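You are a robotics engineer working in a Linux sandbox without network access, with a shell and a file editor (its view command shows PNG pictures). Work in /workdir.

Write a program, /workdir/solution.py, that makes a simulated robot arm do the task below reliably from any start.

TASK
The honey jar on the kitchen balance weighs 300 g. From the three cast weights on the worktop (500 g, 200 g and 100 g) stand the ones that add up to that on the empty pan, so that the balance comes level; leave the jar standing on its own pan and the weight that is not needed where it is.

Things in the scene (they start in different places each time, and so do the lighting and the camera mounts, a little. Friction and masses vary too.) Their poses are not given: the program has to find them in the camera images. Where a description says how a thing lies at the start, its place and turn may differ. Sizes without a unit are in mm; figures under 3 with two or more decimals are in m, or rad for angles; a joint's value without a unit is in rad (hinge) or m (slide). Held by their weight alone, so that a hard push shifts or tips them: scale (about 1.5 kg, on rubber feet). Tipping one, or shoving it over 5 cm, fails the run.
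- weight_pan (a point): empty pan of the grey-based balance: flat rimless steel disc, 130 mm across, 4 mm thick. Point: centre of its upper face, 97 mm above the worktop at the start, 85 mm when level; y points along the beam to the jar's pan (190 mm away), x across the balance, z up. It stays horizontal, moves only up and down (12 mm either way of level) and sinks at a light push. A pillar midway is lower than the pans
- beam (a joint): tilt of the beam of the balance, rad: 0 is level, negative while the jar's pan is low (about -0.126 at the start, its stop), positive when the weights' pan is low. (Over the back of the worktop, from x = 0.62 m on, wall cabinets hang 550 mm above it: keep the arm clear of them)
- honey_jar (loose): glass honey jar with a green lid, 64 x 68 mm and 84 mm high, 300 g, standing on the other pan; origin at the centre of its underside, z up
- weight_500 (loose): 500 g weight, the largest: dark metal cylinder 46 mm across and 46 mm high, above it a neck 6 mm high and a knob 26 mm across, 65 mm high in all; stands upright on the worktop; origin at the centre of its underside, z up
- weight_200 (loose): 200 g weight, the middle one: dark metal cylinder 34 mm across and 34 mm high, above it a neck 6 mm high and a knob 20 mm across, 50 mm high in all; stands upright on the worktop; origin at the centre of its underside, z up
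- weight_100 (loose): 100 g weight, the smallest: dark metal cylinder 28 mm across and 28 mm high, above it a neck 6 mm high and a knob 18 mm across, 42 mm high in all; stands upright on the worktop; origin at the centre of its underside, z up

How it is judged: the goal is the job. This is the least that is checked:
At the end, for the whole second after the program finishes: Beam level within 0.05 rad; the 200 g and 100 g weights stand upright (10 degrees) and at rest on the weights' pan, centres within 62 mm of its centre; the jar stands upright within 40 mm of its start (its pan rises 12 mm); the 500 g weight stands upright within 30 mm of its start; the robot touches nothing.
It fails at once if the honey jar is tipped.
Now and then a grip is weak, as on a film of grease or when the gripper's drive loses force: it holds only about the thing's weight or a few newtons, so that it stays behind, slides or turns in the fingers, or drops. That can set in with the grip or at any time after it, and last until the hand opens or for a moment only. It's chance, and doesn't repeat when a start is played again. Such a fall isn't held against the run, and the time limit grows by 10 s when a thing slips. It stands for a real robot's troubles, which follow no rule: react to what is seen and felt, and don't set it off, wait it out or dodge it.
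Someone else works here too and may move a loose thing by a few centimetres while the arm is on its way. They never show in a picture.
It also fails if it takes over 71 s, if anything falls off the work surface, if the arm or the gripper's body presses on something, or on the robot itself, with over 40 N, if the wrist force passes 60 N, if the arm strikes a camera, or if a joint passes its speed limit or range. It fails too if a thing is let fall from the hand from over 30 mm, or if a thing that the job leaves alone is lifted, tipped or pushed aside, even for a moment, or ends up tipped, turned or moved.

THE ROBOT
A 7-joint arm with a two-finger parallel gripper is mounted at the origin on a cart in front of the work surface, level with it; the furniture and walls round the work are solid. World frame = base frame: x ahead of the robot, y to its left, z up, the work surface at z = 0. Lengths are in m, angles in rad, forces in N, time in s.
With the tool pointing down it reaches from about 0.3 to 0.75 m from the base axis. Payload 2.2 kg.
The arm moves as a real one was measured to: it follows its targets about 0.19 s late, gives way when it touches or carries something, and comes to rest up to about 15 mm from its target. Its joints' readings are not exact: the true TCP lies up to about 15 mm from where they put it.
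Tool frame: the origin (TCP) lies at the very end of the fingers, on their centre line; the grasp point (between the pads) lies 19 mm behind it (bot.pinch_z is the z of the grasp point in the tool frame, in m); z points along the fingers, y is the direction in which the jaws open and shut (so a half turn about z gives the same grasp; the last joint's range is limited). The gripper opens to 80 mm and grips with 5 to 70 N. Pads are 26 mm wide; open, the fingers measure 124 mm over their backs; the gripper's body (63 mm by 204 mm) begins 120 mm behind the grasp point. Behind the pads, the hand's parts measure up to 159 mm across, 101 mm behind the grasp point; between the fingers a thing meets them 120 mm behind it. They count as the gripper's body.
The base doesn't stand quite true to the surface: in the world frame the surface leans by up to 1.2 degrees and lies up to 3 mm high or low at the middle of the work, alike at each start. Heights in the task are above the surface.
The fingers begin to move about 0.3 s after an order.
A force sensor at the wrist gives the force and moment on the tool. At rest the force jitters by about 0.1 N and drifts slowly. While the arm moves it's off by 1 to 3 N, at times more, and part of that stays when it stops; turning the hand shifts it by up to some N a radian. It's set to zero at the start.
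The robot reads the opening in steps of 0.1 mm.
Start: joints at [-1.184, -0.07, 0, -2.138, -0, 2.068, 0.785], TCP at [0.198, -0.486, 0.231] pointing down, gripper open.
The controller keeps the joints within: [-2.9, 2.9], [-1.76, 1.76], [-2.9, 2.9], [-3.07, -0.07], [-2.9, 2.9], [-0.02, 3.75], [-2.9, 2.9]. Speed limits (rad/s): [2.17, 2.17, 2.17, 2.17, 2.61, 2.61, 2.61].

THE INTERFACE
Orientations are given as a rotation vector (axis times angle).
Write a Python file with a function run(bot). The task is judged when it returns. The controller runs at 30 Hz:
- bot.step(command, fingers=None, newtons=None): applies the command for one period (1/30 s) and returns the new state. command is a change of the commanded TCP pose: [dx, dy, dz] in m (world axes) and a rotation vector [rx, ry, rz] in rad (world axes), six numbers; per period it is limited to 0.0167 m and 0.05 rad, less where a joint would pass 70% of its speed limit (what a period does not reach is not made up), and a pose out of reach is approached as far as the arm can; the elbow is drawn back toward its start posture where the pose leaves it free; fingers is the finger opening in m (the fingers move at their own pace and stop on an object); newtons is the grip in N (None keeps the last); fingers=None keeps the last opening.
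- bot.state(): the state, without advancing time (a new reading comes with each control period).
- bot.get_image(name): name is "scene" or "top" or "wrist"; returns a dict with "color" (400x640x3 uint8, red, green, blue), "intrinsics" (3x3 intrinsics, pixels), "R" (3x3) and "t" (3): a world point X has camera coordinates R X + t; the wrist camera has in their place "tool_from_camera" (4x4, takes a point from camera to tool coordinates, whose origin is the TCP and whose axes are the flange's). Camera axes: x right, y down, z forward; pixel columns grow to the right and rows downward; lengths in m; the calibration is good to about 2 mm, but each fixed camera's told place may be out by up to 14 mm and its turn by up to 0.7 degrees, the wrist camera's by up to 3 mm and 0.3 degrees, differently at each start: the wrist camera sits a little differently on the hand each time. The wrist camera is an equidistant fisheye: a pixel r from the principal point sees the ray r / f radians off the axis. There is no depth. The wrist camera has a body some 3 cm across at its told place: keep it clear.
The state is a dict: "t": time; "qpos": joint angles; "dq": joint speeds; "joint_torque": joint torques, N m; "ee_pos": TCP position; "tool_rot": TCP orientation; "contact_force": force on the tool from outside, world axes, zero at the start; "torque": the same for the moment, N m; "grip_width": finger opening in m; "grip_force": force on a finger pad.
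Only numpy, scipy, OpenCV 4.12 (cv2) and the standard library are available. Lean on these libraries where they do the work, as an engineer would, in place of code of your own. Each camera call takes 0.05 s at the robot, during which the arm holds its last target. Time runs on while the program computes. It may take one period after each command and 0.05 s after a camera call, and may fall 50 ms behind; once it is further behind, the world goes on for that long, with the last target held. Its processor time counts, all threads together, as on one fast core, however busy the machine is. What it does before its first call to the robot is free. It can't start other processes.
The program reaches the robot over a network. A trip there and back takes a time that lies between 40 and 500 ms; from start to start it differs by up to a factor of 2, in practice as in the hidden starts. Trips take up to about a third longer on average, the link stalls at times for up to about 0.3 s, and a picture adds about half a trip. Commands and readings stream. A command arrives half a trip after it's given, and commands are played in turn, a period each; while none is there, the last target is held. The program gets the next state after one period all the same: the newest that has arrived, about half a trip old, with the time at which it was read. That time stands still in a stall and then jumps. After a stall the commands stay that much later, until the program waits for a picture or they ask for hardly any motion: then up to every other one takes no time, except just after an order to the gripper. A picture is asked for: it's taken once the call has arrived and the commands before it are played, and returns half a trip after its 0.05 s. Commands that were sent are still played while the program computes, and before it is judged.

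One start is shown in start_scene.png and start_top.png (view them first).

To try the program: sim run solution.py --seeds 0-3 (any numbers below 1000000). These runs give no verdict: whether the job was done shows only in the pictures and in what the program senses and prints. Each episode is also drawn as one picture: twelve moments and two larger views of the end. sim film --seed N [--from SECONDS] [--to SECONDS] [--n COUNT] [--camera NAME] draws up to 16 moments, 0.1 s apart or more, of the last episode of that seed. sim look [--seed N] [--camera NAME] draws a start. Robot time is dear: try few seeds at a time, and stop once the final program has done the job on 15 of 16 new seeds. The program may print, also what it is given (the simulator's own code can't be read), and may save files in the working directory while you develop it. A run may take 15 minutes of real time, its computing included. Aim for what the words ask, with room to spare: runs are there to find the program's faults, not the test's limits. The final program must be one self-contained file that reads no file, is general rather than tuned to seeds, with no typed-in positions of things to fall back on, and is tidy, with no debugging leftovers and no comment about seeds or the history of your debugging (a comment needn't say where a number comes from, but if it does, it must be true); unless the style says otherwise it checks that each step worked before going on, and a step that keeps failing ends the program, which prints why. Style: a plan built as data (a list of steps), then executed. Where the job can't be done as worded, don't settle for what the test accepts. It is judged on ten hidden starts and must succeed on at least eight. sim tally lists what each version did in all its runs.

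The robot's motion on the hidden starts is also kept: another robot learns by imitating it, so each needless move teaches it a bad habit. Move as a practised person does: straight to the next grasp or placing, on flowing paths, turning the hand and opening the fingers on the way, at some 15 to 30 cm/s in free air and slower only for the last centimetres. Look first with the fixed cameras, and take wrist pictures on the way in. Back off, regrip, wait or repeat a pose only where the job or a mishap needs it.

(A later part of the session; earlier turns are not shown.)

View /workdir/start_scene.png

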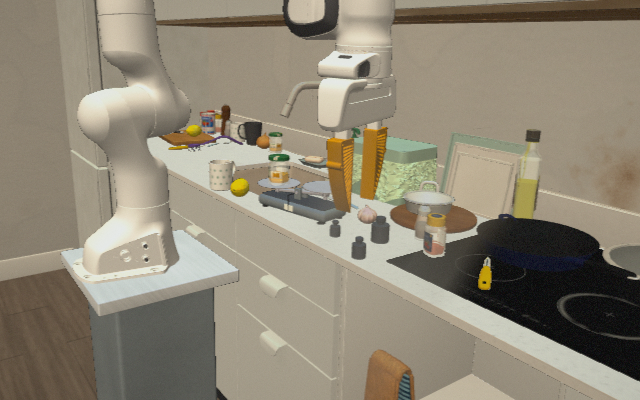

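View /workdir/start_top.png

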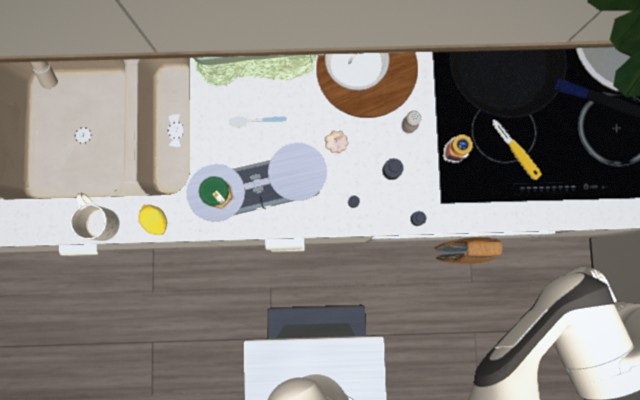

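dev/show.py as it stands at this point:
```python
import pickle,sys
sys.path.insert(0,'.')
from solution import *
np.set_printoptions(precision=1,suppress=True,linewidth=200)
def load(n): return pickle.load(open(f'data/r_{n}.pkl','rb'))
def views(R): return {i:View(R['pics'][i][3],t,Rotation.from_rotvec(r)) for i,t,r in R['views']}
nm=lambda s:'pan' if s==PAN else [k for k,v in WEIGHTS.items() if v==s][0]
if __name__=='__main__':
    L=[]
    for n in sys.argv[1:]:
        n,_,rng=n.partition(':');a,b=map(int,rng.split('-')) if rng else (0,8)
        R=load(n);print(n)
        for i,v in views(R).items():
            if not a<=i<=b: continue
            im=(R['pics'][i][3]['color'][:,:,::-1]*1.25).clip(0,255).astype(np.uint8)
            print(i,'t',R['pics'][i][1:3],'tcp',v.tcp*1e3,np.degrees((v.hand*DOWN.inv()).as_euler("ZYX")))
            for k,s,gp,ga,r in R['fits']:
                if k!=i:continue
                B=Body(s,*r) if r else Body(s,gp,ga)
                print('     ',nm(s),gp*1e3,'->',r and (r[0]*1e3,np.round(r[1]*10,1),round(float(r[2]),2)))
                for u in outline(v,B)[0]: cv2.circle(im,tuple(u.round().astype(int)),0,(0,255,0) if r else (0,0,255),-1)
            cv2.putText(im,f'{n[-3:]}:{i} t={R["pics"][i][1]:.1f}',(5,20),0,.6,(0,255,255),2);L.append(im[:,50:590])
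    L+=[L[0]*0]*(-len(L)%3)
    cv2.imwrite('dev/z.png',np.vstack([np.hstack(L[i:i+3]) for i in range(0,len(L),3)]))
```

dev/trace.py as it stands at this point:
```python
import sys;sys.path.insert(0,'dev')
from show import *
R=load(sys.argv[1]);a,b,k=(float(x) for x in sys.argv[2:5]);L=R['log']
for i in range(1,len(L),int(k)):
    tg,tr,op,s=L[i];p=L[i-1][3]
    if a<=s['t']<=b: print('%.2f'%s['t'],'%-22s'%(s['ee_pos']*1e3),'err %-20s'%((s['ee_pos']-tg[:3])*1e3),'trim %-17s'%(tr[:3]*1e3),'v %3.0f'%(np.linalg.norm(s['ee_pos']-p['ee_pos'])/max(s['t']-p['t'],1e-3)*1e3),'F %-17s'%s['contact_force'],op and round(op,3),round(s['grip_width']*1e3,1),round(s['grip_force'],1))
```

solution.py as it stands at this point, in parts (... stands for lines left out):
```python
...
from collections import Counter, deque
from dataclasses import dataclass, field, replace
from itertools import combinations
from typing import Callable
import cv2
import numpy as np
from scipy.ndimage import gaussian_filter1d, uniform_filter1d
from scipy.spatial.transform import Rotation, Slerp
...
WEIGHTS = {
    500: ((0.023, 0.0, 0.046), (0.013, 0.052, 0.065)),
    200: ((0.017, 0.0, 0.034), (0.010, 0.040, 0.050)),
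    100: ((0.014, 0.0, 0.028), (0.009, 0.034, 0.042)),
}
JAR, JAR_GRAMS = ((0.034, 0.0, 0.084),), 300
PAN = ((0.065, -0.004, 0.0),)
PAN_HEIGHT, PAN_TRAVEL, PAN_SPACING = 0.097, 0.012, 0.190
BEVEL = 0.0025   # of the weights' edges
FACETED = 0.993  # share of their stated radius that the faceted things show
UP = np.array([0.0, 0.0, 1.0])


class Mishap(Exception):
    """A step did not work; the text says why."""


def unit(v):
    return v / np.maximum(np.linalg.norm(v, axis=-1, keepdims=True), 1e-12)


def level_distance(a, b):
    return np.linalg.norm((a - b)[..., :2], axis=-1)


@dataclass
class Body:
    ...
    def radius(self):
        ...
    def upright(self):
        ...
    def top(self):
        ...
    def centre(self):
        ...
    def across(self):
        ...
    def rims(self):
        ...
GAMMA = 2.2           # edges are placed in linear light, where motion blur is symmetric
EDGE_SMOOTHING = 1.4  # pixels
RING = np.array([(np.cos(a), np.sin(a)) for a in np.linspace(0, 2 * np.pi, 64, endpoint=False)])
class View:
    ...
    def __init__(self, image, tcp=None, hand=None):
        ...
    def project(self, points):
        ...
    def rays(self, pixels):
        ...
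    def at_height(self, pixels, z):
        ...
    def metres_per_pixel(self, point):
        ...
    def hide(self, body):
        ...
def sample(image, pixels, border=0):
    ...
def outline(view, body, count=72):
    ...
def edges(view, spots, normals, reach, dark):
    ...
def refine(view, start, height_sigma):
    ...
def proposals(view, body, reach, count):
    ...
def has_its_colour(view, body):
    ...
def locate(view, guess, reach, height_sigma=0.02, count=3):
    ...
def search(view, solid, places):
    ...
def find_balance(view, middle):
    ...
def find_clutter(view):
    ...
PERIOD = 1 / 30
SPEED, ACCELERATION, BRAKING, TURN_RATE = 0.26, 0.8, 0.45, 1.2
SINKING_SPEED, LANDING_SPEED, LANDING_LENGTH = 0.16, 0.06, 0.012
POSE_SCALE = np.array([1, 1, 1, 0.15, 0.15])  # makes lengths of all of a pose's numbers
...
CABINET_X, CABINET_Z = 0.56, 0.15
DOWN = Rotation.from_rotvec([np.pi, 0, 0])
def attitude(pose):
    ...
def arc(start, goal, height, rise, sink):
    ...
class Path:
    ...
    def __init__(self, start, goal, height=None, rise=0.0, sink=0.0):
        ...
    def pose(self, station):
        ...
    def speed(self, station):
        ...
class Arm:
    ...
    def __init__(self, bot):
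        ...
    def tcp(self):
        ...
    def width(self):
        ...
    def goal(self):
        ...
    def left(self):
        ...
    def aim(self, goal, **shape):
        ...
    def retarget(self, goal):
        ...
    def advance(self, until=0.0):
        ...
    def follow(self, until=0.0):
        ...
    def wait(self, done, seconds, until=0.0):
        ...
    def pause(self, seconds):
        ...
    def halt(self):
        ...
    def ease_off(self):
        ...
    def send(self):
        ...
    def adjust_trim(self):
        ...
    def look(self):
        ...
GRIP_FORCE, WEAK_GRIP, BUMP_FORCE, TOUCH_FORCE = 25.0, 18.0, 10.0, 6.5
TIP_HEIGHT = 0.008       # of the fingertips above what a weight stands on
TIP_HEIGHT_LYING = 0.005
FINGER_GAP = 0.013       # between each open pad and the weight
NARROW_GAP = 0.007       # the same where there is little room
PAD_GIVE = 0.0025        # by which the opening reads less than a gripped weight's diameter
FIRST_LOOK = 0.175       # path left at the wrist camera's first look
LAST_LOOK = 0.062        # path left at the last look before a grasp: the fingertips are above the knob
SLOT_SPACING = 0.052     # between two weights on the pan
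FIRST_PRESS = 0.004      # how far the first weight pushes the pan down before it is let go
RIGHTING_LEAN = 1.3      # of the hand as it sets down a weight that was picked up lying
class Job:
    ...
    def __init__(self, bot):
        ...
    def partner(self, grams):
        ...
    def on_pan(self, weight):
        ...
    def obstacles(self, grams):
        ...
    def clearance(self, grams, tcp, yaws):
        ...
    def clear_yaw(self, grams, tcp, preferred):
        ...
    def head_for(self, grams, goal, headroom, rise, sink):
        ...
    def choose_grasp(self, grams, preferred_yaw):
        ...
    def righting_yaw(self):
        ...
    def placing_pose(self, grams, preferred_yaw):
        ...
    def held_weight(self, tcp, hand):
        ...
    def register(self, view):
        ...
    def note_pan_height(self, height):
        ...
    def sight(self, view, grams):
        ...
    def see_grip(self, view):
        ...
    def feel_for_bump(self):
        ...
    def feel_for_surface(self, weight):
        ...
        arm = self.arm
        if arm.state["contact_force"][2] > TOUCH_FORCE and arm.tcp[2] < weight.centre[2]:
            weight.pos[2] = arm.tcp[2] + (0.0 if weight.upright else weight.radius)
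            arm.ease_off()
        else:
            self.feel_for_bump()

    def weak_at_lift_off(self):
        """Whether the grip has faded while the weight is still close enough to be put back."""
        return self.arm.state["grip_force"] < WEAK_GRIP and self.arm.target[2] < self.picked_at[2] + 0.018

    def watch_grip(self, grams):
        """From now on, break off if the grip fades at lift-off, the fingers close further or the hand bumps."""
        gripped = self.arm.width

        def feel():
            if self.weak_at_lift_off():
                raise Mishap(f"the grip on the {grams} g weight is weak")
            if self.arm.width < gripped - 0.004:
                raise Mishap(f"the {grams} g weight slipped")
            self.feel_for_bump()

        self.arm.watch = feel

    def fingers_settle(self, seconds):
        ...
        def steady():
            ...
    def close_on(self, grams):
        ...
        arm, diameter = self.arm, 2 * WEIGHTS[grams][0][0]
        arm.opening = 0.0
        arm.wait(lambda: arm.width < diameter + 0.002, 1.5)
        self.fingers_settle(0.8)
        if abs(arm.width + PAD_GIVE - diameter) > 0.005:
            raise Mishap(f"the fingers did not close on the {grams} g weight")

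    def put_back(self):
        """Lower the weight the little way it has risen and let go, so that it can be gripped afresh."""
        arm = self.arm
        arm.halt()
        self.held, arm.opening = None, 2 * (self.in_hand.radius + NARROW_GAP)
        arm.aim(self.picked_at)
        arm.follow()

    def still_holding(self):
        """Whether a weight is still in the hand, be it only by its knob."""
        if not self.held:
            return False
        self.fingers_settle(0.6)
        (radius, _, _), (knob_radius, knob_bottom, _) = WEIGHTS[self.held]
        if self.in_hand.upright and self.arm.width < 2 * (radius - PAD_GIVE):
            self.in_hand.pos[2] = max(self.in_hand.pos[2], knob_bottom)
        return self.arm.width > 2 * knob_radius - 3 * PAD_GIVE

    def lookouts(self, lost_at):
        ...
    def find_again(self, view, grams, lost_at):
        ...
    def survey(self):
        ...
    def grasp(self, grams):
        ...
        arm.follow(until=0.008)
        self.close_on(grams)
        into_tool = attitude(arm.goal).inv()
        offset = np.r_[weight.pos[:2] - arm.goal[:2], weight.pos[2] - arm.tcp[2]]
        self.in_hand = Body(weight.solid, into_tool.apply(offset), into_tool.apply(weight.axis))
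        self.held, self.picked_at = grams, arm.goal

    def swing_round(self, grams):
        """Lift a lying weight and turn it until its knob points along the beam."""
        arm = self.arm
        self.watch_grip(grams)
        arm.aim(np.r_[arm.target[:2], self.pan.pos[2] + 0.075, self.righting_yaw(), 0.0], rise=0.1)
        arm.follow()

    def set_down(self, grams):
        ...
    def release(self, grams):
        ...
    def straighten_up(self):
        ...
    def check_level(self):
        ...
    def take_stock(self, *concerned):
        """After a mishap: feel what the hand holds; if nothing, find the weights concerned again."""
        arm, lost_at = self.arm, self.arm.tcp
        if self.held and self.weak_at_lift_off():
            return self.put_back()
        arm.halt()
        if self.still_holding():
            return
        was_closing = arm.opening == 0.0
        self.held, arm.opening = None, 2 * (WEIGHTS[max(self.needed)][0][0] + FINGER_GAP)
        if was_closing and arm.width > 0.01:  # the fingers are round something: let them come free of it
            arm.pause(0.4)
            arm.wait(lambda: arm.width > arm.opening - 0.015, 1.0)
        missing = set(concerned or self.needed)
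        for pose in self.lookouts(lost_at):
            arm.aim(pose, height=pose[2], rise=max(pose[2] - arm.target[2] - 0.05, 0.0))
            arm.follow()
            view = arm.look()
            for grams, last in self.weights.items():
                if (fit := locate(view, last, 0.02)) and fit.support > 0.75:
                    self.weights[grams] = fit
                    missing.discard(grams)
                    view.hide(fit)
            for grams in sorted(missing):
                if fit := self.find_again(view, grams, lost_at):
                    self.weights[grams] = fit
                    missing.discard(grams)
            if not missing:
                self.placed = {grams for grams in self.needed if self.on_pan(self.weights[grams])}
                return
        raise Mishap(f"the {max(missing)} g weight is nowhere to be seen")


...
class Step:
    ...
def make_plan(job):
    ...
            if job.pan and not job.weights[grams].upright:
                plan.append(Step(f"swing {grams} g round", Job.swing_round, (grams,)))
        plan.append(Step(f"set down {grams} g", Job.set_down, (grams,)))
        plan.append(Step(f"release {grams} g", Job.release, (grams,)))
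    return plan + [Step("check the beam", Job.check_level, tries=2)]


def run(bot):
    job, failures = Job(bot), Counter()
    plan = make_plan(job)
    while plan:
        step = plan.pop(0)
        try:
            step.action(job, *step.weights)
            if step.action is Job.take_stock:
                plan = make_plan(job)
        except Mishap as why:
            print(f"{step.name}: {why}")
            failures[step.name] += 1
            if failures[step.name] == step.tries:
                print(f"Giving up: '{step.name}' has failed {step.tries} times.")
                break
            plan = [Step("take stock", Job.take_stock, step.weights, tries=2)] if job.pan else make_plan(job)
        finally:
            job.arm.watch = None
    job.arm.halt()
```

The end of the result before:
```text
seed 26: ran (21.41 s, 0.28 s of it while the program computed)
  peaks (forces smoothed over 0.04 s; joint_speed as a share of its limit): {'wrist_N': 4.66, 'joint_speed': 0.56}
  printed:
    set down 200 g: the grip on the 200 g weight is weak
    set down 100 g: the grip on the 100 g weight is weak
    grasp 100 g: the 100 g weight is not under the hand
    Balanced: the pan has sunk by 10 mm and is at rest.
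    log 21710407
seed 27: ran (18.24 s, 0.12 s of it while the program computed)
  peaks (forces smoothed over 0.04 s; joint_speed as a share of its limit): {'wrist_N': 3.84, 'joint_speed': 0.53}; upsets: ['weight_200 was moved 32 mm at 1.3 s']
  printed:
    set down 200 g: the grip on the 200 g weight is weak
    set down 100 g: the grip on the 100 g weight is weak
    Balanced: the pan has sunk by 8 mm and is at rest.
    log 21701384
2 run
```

```bash
cd /workdir && python3 dev/show.py 21701384:1-14; python3 dev/trace.py 21701384 3.2 6 3; python3 dev/show.py 21710407:1-12
```

View /workdir/dev/z.png

```text
21701384
1 t (1.9083, 2.0667) tcp [ 395.6 -308.8  157.1] [11.7  0.7  0.2]
      500 [ 476.5 -147.     0. ] -> (array([ 467.6, -159. ,    3.2]), array([ 0.,  0., 10.]), 1.0)
      200 [ 484.  -237.7    0. ] -> (array([ 448.2, -230.3,    4. ]), array([ 0.,  0., 10.]), 1.0)
      100 [431.1 -78.6  -0. ] -> (array([422.6, -91.5,   0.8]), array([ 0.,  0., 10.]), 1.0)
2 t (2.6333, 2.7917) tcp [ 449.4 -233.4  103.6] [36.9 -0.3  0.8]
      200 [ 448.2 -230.3    4. ] -> (array([ 450.8, -229.2,    0.9]), array([ 0.,  0., 10.]), 1.0)
      100 [422.6 -91.5   0.8] -> (array([425.2, -89.6,   1.2]), array([ 0.,  0., 10.]), 1.0)
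      500 [ 467.6 -159.     3.2] -> (array([ 470.9, -156.6,    3.9]), array([ 0.,  0., 10.]), 1.0)
3 t (4.7583, 4.9167) tcp [ 449.6 -228.2    8.2] [39.6  0.1  0.9]
      200 [ 450.8 -229.2    0.9] -> (array([ 455.7, -226.5,    3.5]), array([-0.,  0., 10.]), 0.92)
      100 [422.6 -91.5   0.8] -> (array([426.5, -85.4,   3. ]), array([ 0.,  0., 10.]), 1.0)
      500 [ 467.6 -159.     3.2] -> (array([ 471.9, -151.2,    3.5]), array([ 0.,  0., 10.]), 0.97)
4 t (6.75, 6.9167) tcp [ 495.1 -158.8  140.6] [45.9  0.1 -0.8]
      200 [ 495.2 -158.9  133.6] -> (array([ 496.5, -160.4,  132.8]), array([-0.1,  0.1, 10. ]), 0.77)
      pan [525.5 -59.2  99.6] -> (array([530.4, -54.6,  99.5]), array([-0., -0., 10.]), 0.68)
5 t (8.4167, 8.5833) tcp [542.1 -79.  121.2] [45.9 -0.4  0.4]
      200 [538.9 -79.2  95.6] -> (array([541. , -80.6, 102.2]), array([-0.,  0., 10.]), 0.94)
6 t (9.85, 10.0083) tcp [418.1 -91.3 102.4] [-6.4  0.6 -0.4]
      100 [422.6 -91.5   0.8] -> (array([429.7, -84.6,   5.3]), array([ 0.,  0., 10.]), 1.0)
      500 [ 467.6 -159.     3.2] -> (array([ 476.3, -152.1,    5.5]), array([-0.,  0., 10.]), 1.0)
7 t (12.0417, 12.2083) tcp [426.8 -84.5  12.9] [-8.3  0.9  0.5]
      100 [429.7 -84.6   5.3] -> (array([429.8, -84.8,   4. ]), array([ 0.,  0., 10.]), 0.97)
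      500 [ 467.6 -159.     3.2] -> (array([ 475.3, -149.1,    5.1]), array([-0.,  0., 10.]), 0.91)
8 t (13.9417, 14.1) tcp [466.5 -69.8 142.7] [-29.9  -1.1  -0.2]
      100 [466.6 -69.9 134.3] -> None
      200 [541.  -80.6 102.2] -> (array([538.5, -79.2,  99.4]), array([-0.,  0., 10.]), 0.99)
      pan [530.4 -54.6 100.2] -> (array([530.2, -52.9, 100.2]), array([ 0.,  0., 10.]), 0.71)
9 t (15.6333, 15.8) tcp [525.8 -29.3 120.5] [-54.    0.4   0. ]
      100 [522.8 -29.6  88.2] -> (array([521.2, -32.6,  92.1]), array([ 0.,  0., 10.]), 1.0)
10 t (16.3333, 16.4833) tcp [523.8 -30.8 175.9] [-53.9  -0.3   0.1]
      200 [538.5 -79.2  99.4] -> (array([539.8, -82.8,  92.1]), array([-0.,  0., 10.]), 1.0)
      100 [521.2 -32.6  92.1] -> (array([521.1, -34.4,  91.5]), array([ 0.,  0., 10.]), 1.0)
11 t (16.6833, 16.8417) tcp [523.1 -30.2 178.7] [-53.9  -0.3   0.1]
      200 [539.8 -82.8  92.1] -> (array([539.7, -82.8,  91.8]), array([-0.,  0., 10.]), 1.0)
      100 [521.1 -34.4  91.5] -> (array([521.4, -34.6,  92.8]), array([ 0.,  0., 10.]), 1.0)
3.23 [ 450.  -229.5   49.3] err [-0.9 -0.3 32.3]     trim [ 0.9 -4.2 -0.1]  v 145 F [0.5 0.4 0.3]     0.06 60.0 0.0
3.33 [ 449.4 -229.8   34.2] err [-1.5 -0.6 23.1]     trim [ 1.1 -4.1 -0.1]  v 148 F [ 0.   0.4 -0.9]  0.0 60.0 0.0
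3.42 [ 448.4 -229.4   21.5] err [-2.5 -0.2 12.6]     trim [ 1.5 -4.1 -0.1]  v 113 F [-0.3  0.9 -1.4]  0.0 60.0 0.0
3.52 [ 447.8 -229.    13.2] err [-3.   0.2  4.3]     trim [ 2.  -4.1 -0.1]  v  70 F [-0.6 -0.1 -0.5]  0.0 60.0 0.0
3.62 [ 447.6 -228.5    8.8] err [-3.2  0.7 -0.1]     trim [ 2.7 -4.2 -0.1]  v  32 F [-0.7  0.3 -0.9]  0.0 58.9 0.0
3.73 [ 447.7 -228.3    7.8] err [-3.1  0.9 -1.1]     trim [ 3.3 -4.4  0.1]  v   3 F [-0.7  0.4  0. ]  0.0 50.7 0.0
3.83 [ 448.4 -228.4    8.1] err [-2.5  0.8 -0.8]     trim [ 3.9 -4.5  0.3]  v   9 F [-0.3  0.4  0.2]  0.0 41.0 0.0
3.92 [ 449.  -228.5    8.4] err [-1.9  0.6 -0.5]     trim [ 4.3 -4.7  0.4]  v  10 F [-1.1  0.9  0.6]  0.0 31.8 24.9
4.03 [ 449.3 -228.9    8.5] err [-1.6  0.3 -0.4]     trim [ 4.6 -4.7  0.5]  v   2 F [-0.4  0.9 -1. ]  0.0 32.9 5.0
4.12 [ 449.3 -229.1    8.5] err [-1.5  0.1 -0.7]     trim [ 0.1 -0.   0. ]  v   2 F [-0.5  0.9 -0.7]  0.048 32.9 5.0
4.22 [ 449.4 -229.1    8.6] err [-1.4  0.1 -0.4]     trim [ 0.2 -0.   0. ]  v   1 F [-0.9  0.2  0.8]  0.06 31.6 24.9
4.33 [ 449.5 -229.     8.5] err [-1.4  0.2 -0.4]     trim [ 0.5 -0.   0.1]  v   1 F [-1.4  0.3  3. ]  0.06 31.6 24.9
4.42 [ 449.5 -229.     8.5] err [-1.4  0.2 -0.4]     trim [ 0.7 -0.1  0.2]  v   1 F [-1.4  0.5  3.2]  0.06 31.6 24.9
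4.53 [ 449.4 -228.9    8.4] err [-1.4  0.3 -0.5]     trim [ 1.  -0.1  0.3]  v   3 F [-0.7  0.9 -0.1]  0.06 34.5 0.4
4.62 [ 449.6 -228.5    8.3] err [-1.3  0.7 -0.6]     trim [ 1.3 -0.2  0.4]  v   5 F [-0.3  0.8  0.2]  0.06 43.3 0.0
4.72 [ 449.7 -228.2    8.3] err [-1.2  0.9 -0.6]     trim [ 1.5 -0.4  0.5]  v   2 F [-0.4  0.7  0. ]  0.06 53.1 0.0
4.98 [ 449.5 -228.4    8.2] err [-3.  -0.1 -1.6]     trim [ 1.8 -0.6  0.7]  v   1 F [-0.4  0.5  0.2]  0.0 60.0 0.0
5.08 [ 449.5 -228.5    8.2] err [-5.  -1.3 -2.8]     trim [ 2.1 -0.7  0.8]  v   2 F [-0.5  0.3  0.1]  0.0 60.0 0.0
5.18 [ 449.9 -227.8    8.2] err [-5.4 -1.1 -3.2]     trim [ 2.3 -0.9  1. ]  v  12 F [-0.5  0.3  0.5]  0.0 60.0 0.0
5.28 [ 451.2 -226.9    8.6] err [-4.3 -0.3 -2.9]     trim [ 2.4 -1.3  1.1]  v  20 F [ 0.   1.1 -0.1]  0.0 60.0 0.0
5.38 [ 453.1 -226.2    9.4] err [-2.5  0.3 -2.1]     trim [ 2.5 -1.6  1.3]  v  21 F [-0.2  0.4  0.4]  0.0 53.8 0.0
5.48 [ 454.4 -226.    10. ] err [-1.2  0.6 -1.5]     trim [ 2.6 -1.8  1.5]  v  14 F [-0.6  0.5 -0.1]  0.0 44.3 0.0
5.58 [ 455.1 -225.9   10.3] err [-0.6  0.6 -1.2]     trim [ 2.7 -2.   1.7]  v   5 F [-1.6  1.5  0.2]  0.0 34.4 0.5
5.68 [ 455.3 -226.    10.5] err [-0.3  0.5 -1.1]     trim [ 2.7 -2.1  2. ]  v   0 F [-0.1  0.6 -1.2]  0.0 31.5 24.9
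5.78 [ 455.3 -226.1   10.4] err [-0.4  0.5 -7.4]     trim [ 0.1 -0.1  0.2]  v   1 F [-0.4  0.9 -0.4]  0.0 31.5 24.9
5.88 [ 455.3 -226.1   10.4] err [ -0.4   0.5 -21.8]  trim [ 0.1 -0.2  0.4]  v   1 F [-0.6  0.8  0.6]  0.0 31.5 24.9
5.98 [ 455.3 -226.2   10.6] err [ -0.3   0.4 -43.9]  trim [ 0.2 -0.3  0.6]  v   4 F [-0.5  0.9 -2.2]  0.0 31.5 24.9
21710407
1 t (1.7583, 1.925) tcp [ 350.3 -291.2  156.7] [-10.3   1.2  -0.1]
      500 [ 485.6 -226.     0. ] -> (array([ 503.4, -242.3,    0.2]), array([ 0., -0., 10.]), 0.78)
      200 [ 421.9 -199.4   -0. ] -> (array([ 437.7, -217.8,    0.6]), array([ 0., -0., 10.]), 1.0)
      100 [ 443.4 -124.1    0. ] -> (array([ 458. , -140.5,   -2.1]), array([ 0., -0., 10.]), 1.0)
2 t (2.5417, 2.7167) tcp [ 425.4 -216.3  101.5] [13.6 -0.1  0.3]
      200 [ 437.7 -217.8    0.6] -> (array([ 438.1, -221.3,    1.5]), array([-0.,  0., 10.]), 1.0)
      100 [ 458.  -140.5   -2.1] -> (array([ 459.1, -145.2,    3.6]), array([ 0.,  0., 10.]), 1.0)
      500 [ 503.4 -242.3    0.2] -> (array([ 503.5, -246.9,    2.5]), array([ 0.,  0., 10.]), 1.0)
3 t (4.6833, 4.8583) tcp [ 436.4 -220.6    7.3] [15.7  0.5  0.8]
      200 [ 438.1 -221.3    1.5] -> (array([ 443.5, -220.5,    6. ]), array([-0.,  0., 10.]), 0.95)
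      100 [ 458.  -140.5   -2.1] -> (array([ 461.8, -141. ,    5.7]), array([ 0.,  0., 10.]), 1.0)
      500 [ 503.4 -242.3    0.2] -> (array([ 506.5, -241.8,    6.1]), array([ 0.,  0., 10.]), 0.99)
4 t (6.7917, 6.9583) tcp [ 474.1 -125.9  140.8] [10.5 -0.  -0.6]
      200 [ 474.1 -125.9  136.4] -> None
      pan [460.9 -44.4  99.5] -> (array([462.3, -46. ,  99.5]), array([-0.,  0., 10.]), 0.71)
5 t (8.5583, 8.7333) tcp [491.5 -49.4 123.3] [ 9.7  0.2 -0. ]
      200 [488.3 -47.2  95.5] -> (array([487.5, -45.1, 105.9]), array([-0.,  0., 10.]), 0.98)
6 t (10.0667, 10.2417) tcp [ 452.7 -135.1  104.2] [69.4 -0.1  0.6]
      100 [ 458.  -140.5   -2.1] -> (array([ 464.8, -145.7,    1.3]), array([ 0.,  0., 10.]), 0.94)
      500 [ 503.4 -242.3    0.2] -> None
7 t (12.2083, 12.375) tcp [ 461.8 -144.6    8.9] [72.5  0.5  0.9]
      100 [ 464.8 -145.7    1.3] -> None
8 t (13.5083, 13.6833) tcp [ 469.8 -145.8  158. ] [72.2 -0.3 -0.6]
      500 [ 503.4 -242.3    0.2] -> (array([ 508.5, -250. ,    4.6]), array([ 0., -0., 10.]), 0.74)
      200 [487.5 -45.1 105.9] -> (array([484.8, -49.7, 102.7]), array([-0.,  0., 10.]), 0.99)
      100 [ 464.8 -145.7    1.3] -> (array([ 466.8, -149. ,    0.1]), array([-0.,  0., 10.]), 1.0)
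9 t (14.3167, 14.4917) tcp [ 461.4 -146.2  106.2] [71.9 -0.1  0.5]
      100 [ 466.8 -149.     0.1] -> (array([ 467.7, -146.9,    1.7]), array([-0.,  0., 10.]), 1.0)
      500 [ 503.4 -242.3    0.2] -> None
10 t (16.8917, 17.0667) tcp [ 458.4 -100.6  141.8] [33.3  0.1 -0.2]
      100 [ 458.4 -100.7  132.9] -> (array([460.6, -99.2, 131.7]), array([-0.,  0., 10.]), 0.79)
      200 [484.8 -49.7 102.7] -> (array([484.6, -45.2, 100.5]), array([ 0.,  0., 10.]), 1.0)
      pan [462.3 -46.  101.1] -> (array([463. , -44.8, 101. ]), array([-0.,  0., 10.]), 0.93)
11 t (18.7333, 18.9083) tcp [436.  -47.6 122.2] [ 9.   0.3 -0.2]
      100 [432.6 -44.2  89.1] -> (array([430.8, -41.8,  90.5]), array([ 0.,  0., 10.]), 0.98)
12 t (19.4417, 19.6167) tcp [435.5 -45.9 176.9] [ 9.2 -0.2 -0.6]
      200 [484.6 -45.2 100.5] -> (array([486.8, -46.5,  89.7]), array([-0.,  0., 10.]), 1.0)
      100 [430.8 -41.8  90.5] -> (array([430.9, -43.6,  89.7]), array([ 0.,  0., 10.]), 1.0)
```

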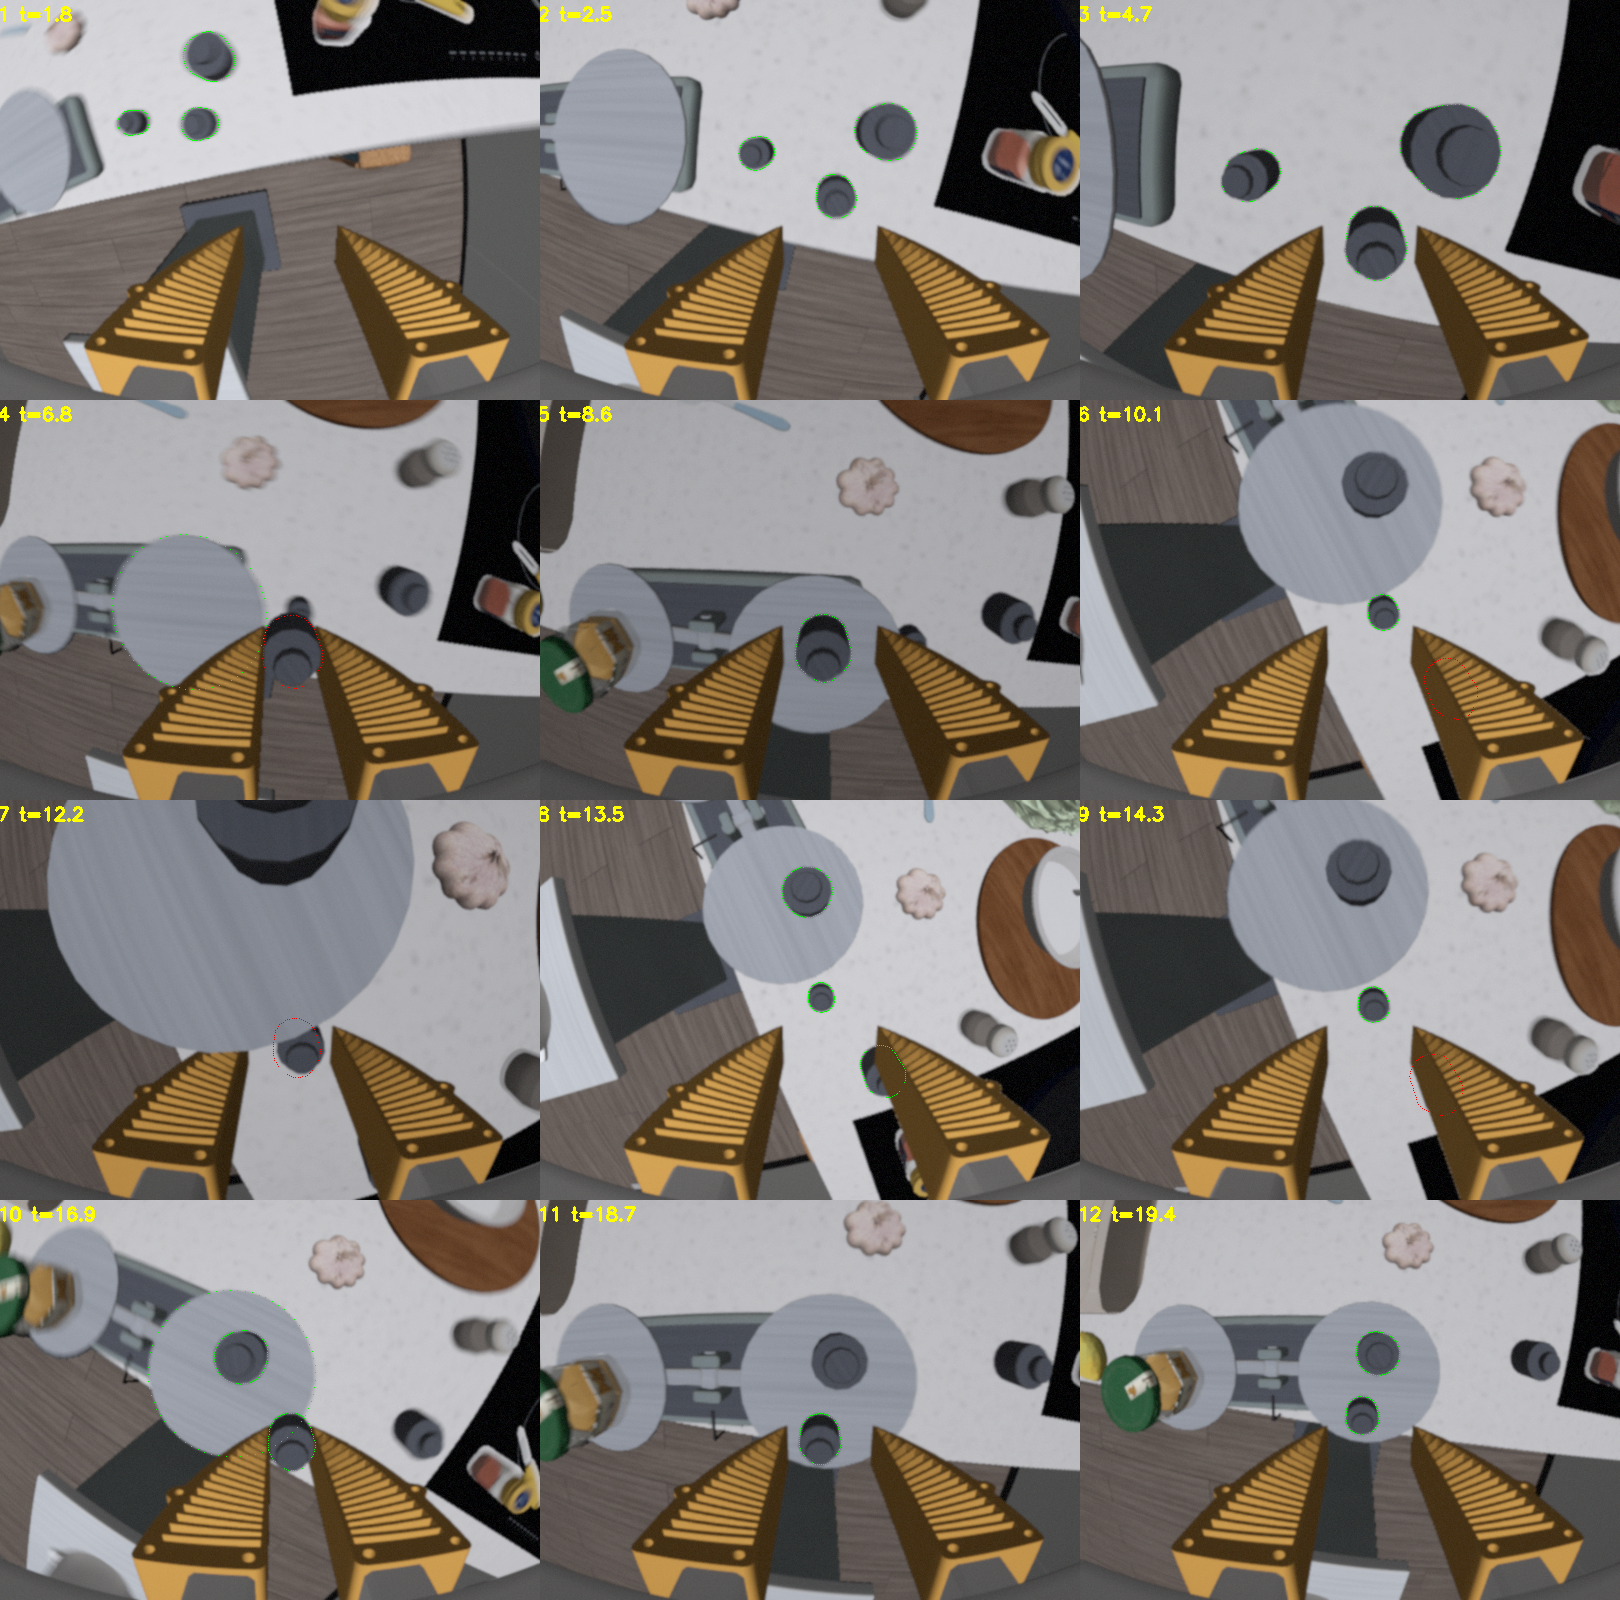

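```bash
cd /workdir && python3 - <<'E'
s=open('solution.py').read()
def rep(a,b):
    global s
    assert s.count(a)==1,a
    s=s.replace(a,b)
rep('''    """A step did not work; the text says why."""
''','''    """A step did not work; the text says why."""


class WeakGrip(Mishap):
    """The grip faded while the weight was still low enough to be put back."""
''')
a=s.index('    def weak_at_lift_off');b=s.index('    def watch_grip');s=s[:a]+s[b:]
rep('''        gripped = self.arm.width

        def feel():
            if self.weak_at_lift_off():
                raise Mishap(f"the grip on the {grams} g weight is weak")
            if self.arm.width < gripped - 0.004:
                raise Mishap(f"the {grams} g weight slipped")
            self.feel_for_bump()

        self.arm.watch = feel
''','''        arm, gripped = self.arm, self.arm.width

        def feel():
            if arm.width < gripped - 0.004:
                raise Mishap(f"the {grams} g weight slipped")
            if arm.state["grip_force"] < WEAK_GRIP and np.linalg.norm((arm.target - self.picked_at)[:3]) < 0.018:
                raise WeakGrip(f"the grip on the {grams} g weight is weak")
            self.feel_for_bump()

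        arm.watch = feel
''')
a=s.index('    def put_back');b=s.index('    def still_holding');s=s[:a]+s[b:]
rep('''        if self.held and self.weak_at_lift_off():
            return self.put_back()
''','')
rep('''    def swing_round(self, grams):''','''    def regrip(self, grams):
        """Lower the weight the little way it has risen, let go of it, and close on it afresh."""
        arm, diameter = self.arm, 2 * WEIGHTS[grams][0][0]
        arm.halt()
        self.held, arm.opening, arm.watch = None, diameter + 2 * NARROW_GAP, self.feel_for_bump
        arm.aim(self.picked_at)
        arm.follow()
        if not arm.wait(lambda: arm.width > diameter + 0.004, 2.0):
            raise Mishap("the fingers did not open")
        self.close_on(grams)
        self.held = grams

    def swing_round(self, grams):''')
rep('''def run(bot):''','''def remedy(job, step, why, rest):
    """The plan after a failed step."""
    if isinstance(why, WeakGrip):
        return [Step("regrip", Job.regrip, step.weights), step, *rest]
    return [Step("take stock", Job.take_stock, step.weights, tries=2)] if job.pan else make_plan(job)


def run(bot):''')
rep('''            plan = [Step("take stock", Job.take_stock, step.weights, tries=2)] if job.pan else make_plan(job)
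''','''            plan = remedy(job, step, why, plan)
''')
open('solution.py','w').write(s)
E
awk 'length>120' solution.py
python3 - <<'E'
import sys;sys.path.insert(0,'dev')
from show import *
R=load('21710407');print(R['pics'][1][3]['tool_from_camera'].round(3),R['pics'][1][3]['intrinsics'])
v=views(R)[7];print(v.origin*1e3,'knob top of 200 g', np.array([485,-47,152]))
E
```

```text
[[ 0.  -1.  -0.2  0.1]
 [ 1.  -0.   0.  -0. ]
 [-0.  -0.2  1.  -0.2]
 [ 0.   0.   0.   1. ]] [[309.7   0.  324.5]
 [  0.  309.7 201.5]
 [  0.    0.    1. ]]
[477.4 -71.2 193.6] knob top of 200 g [485 -47 152]
```

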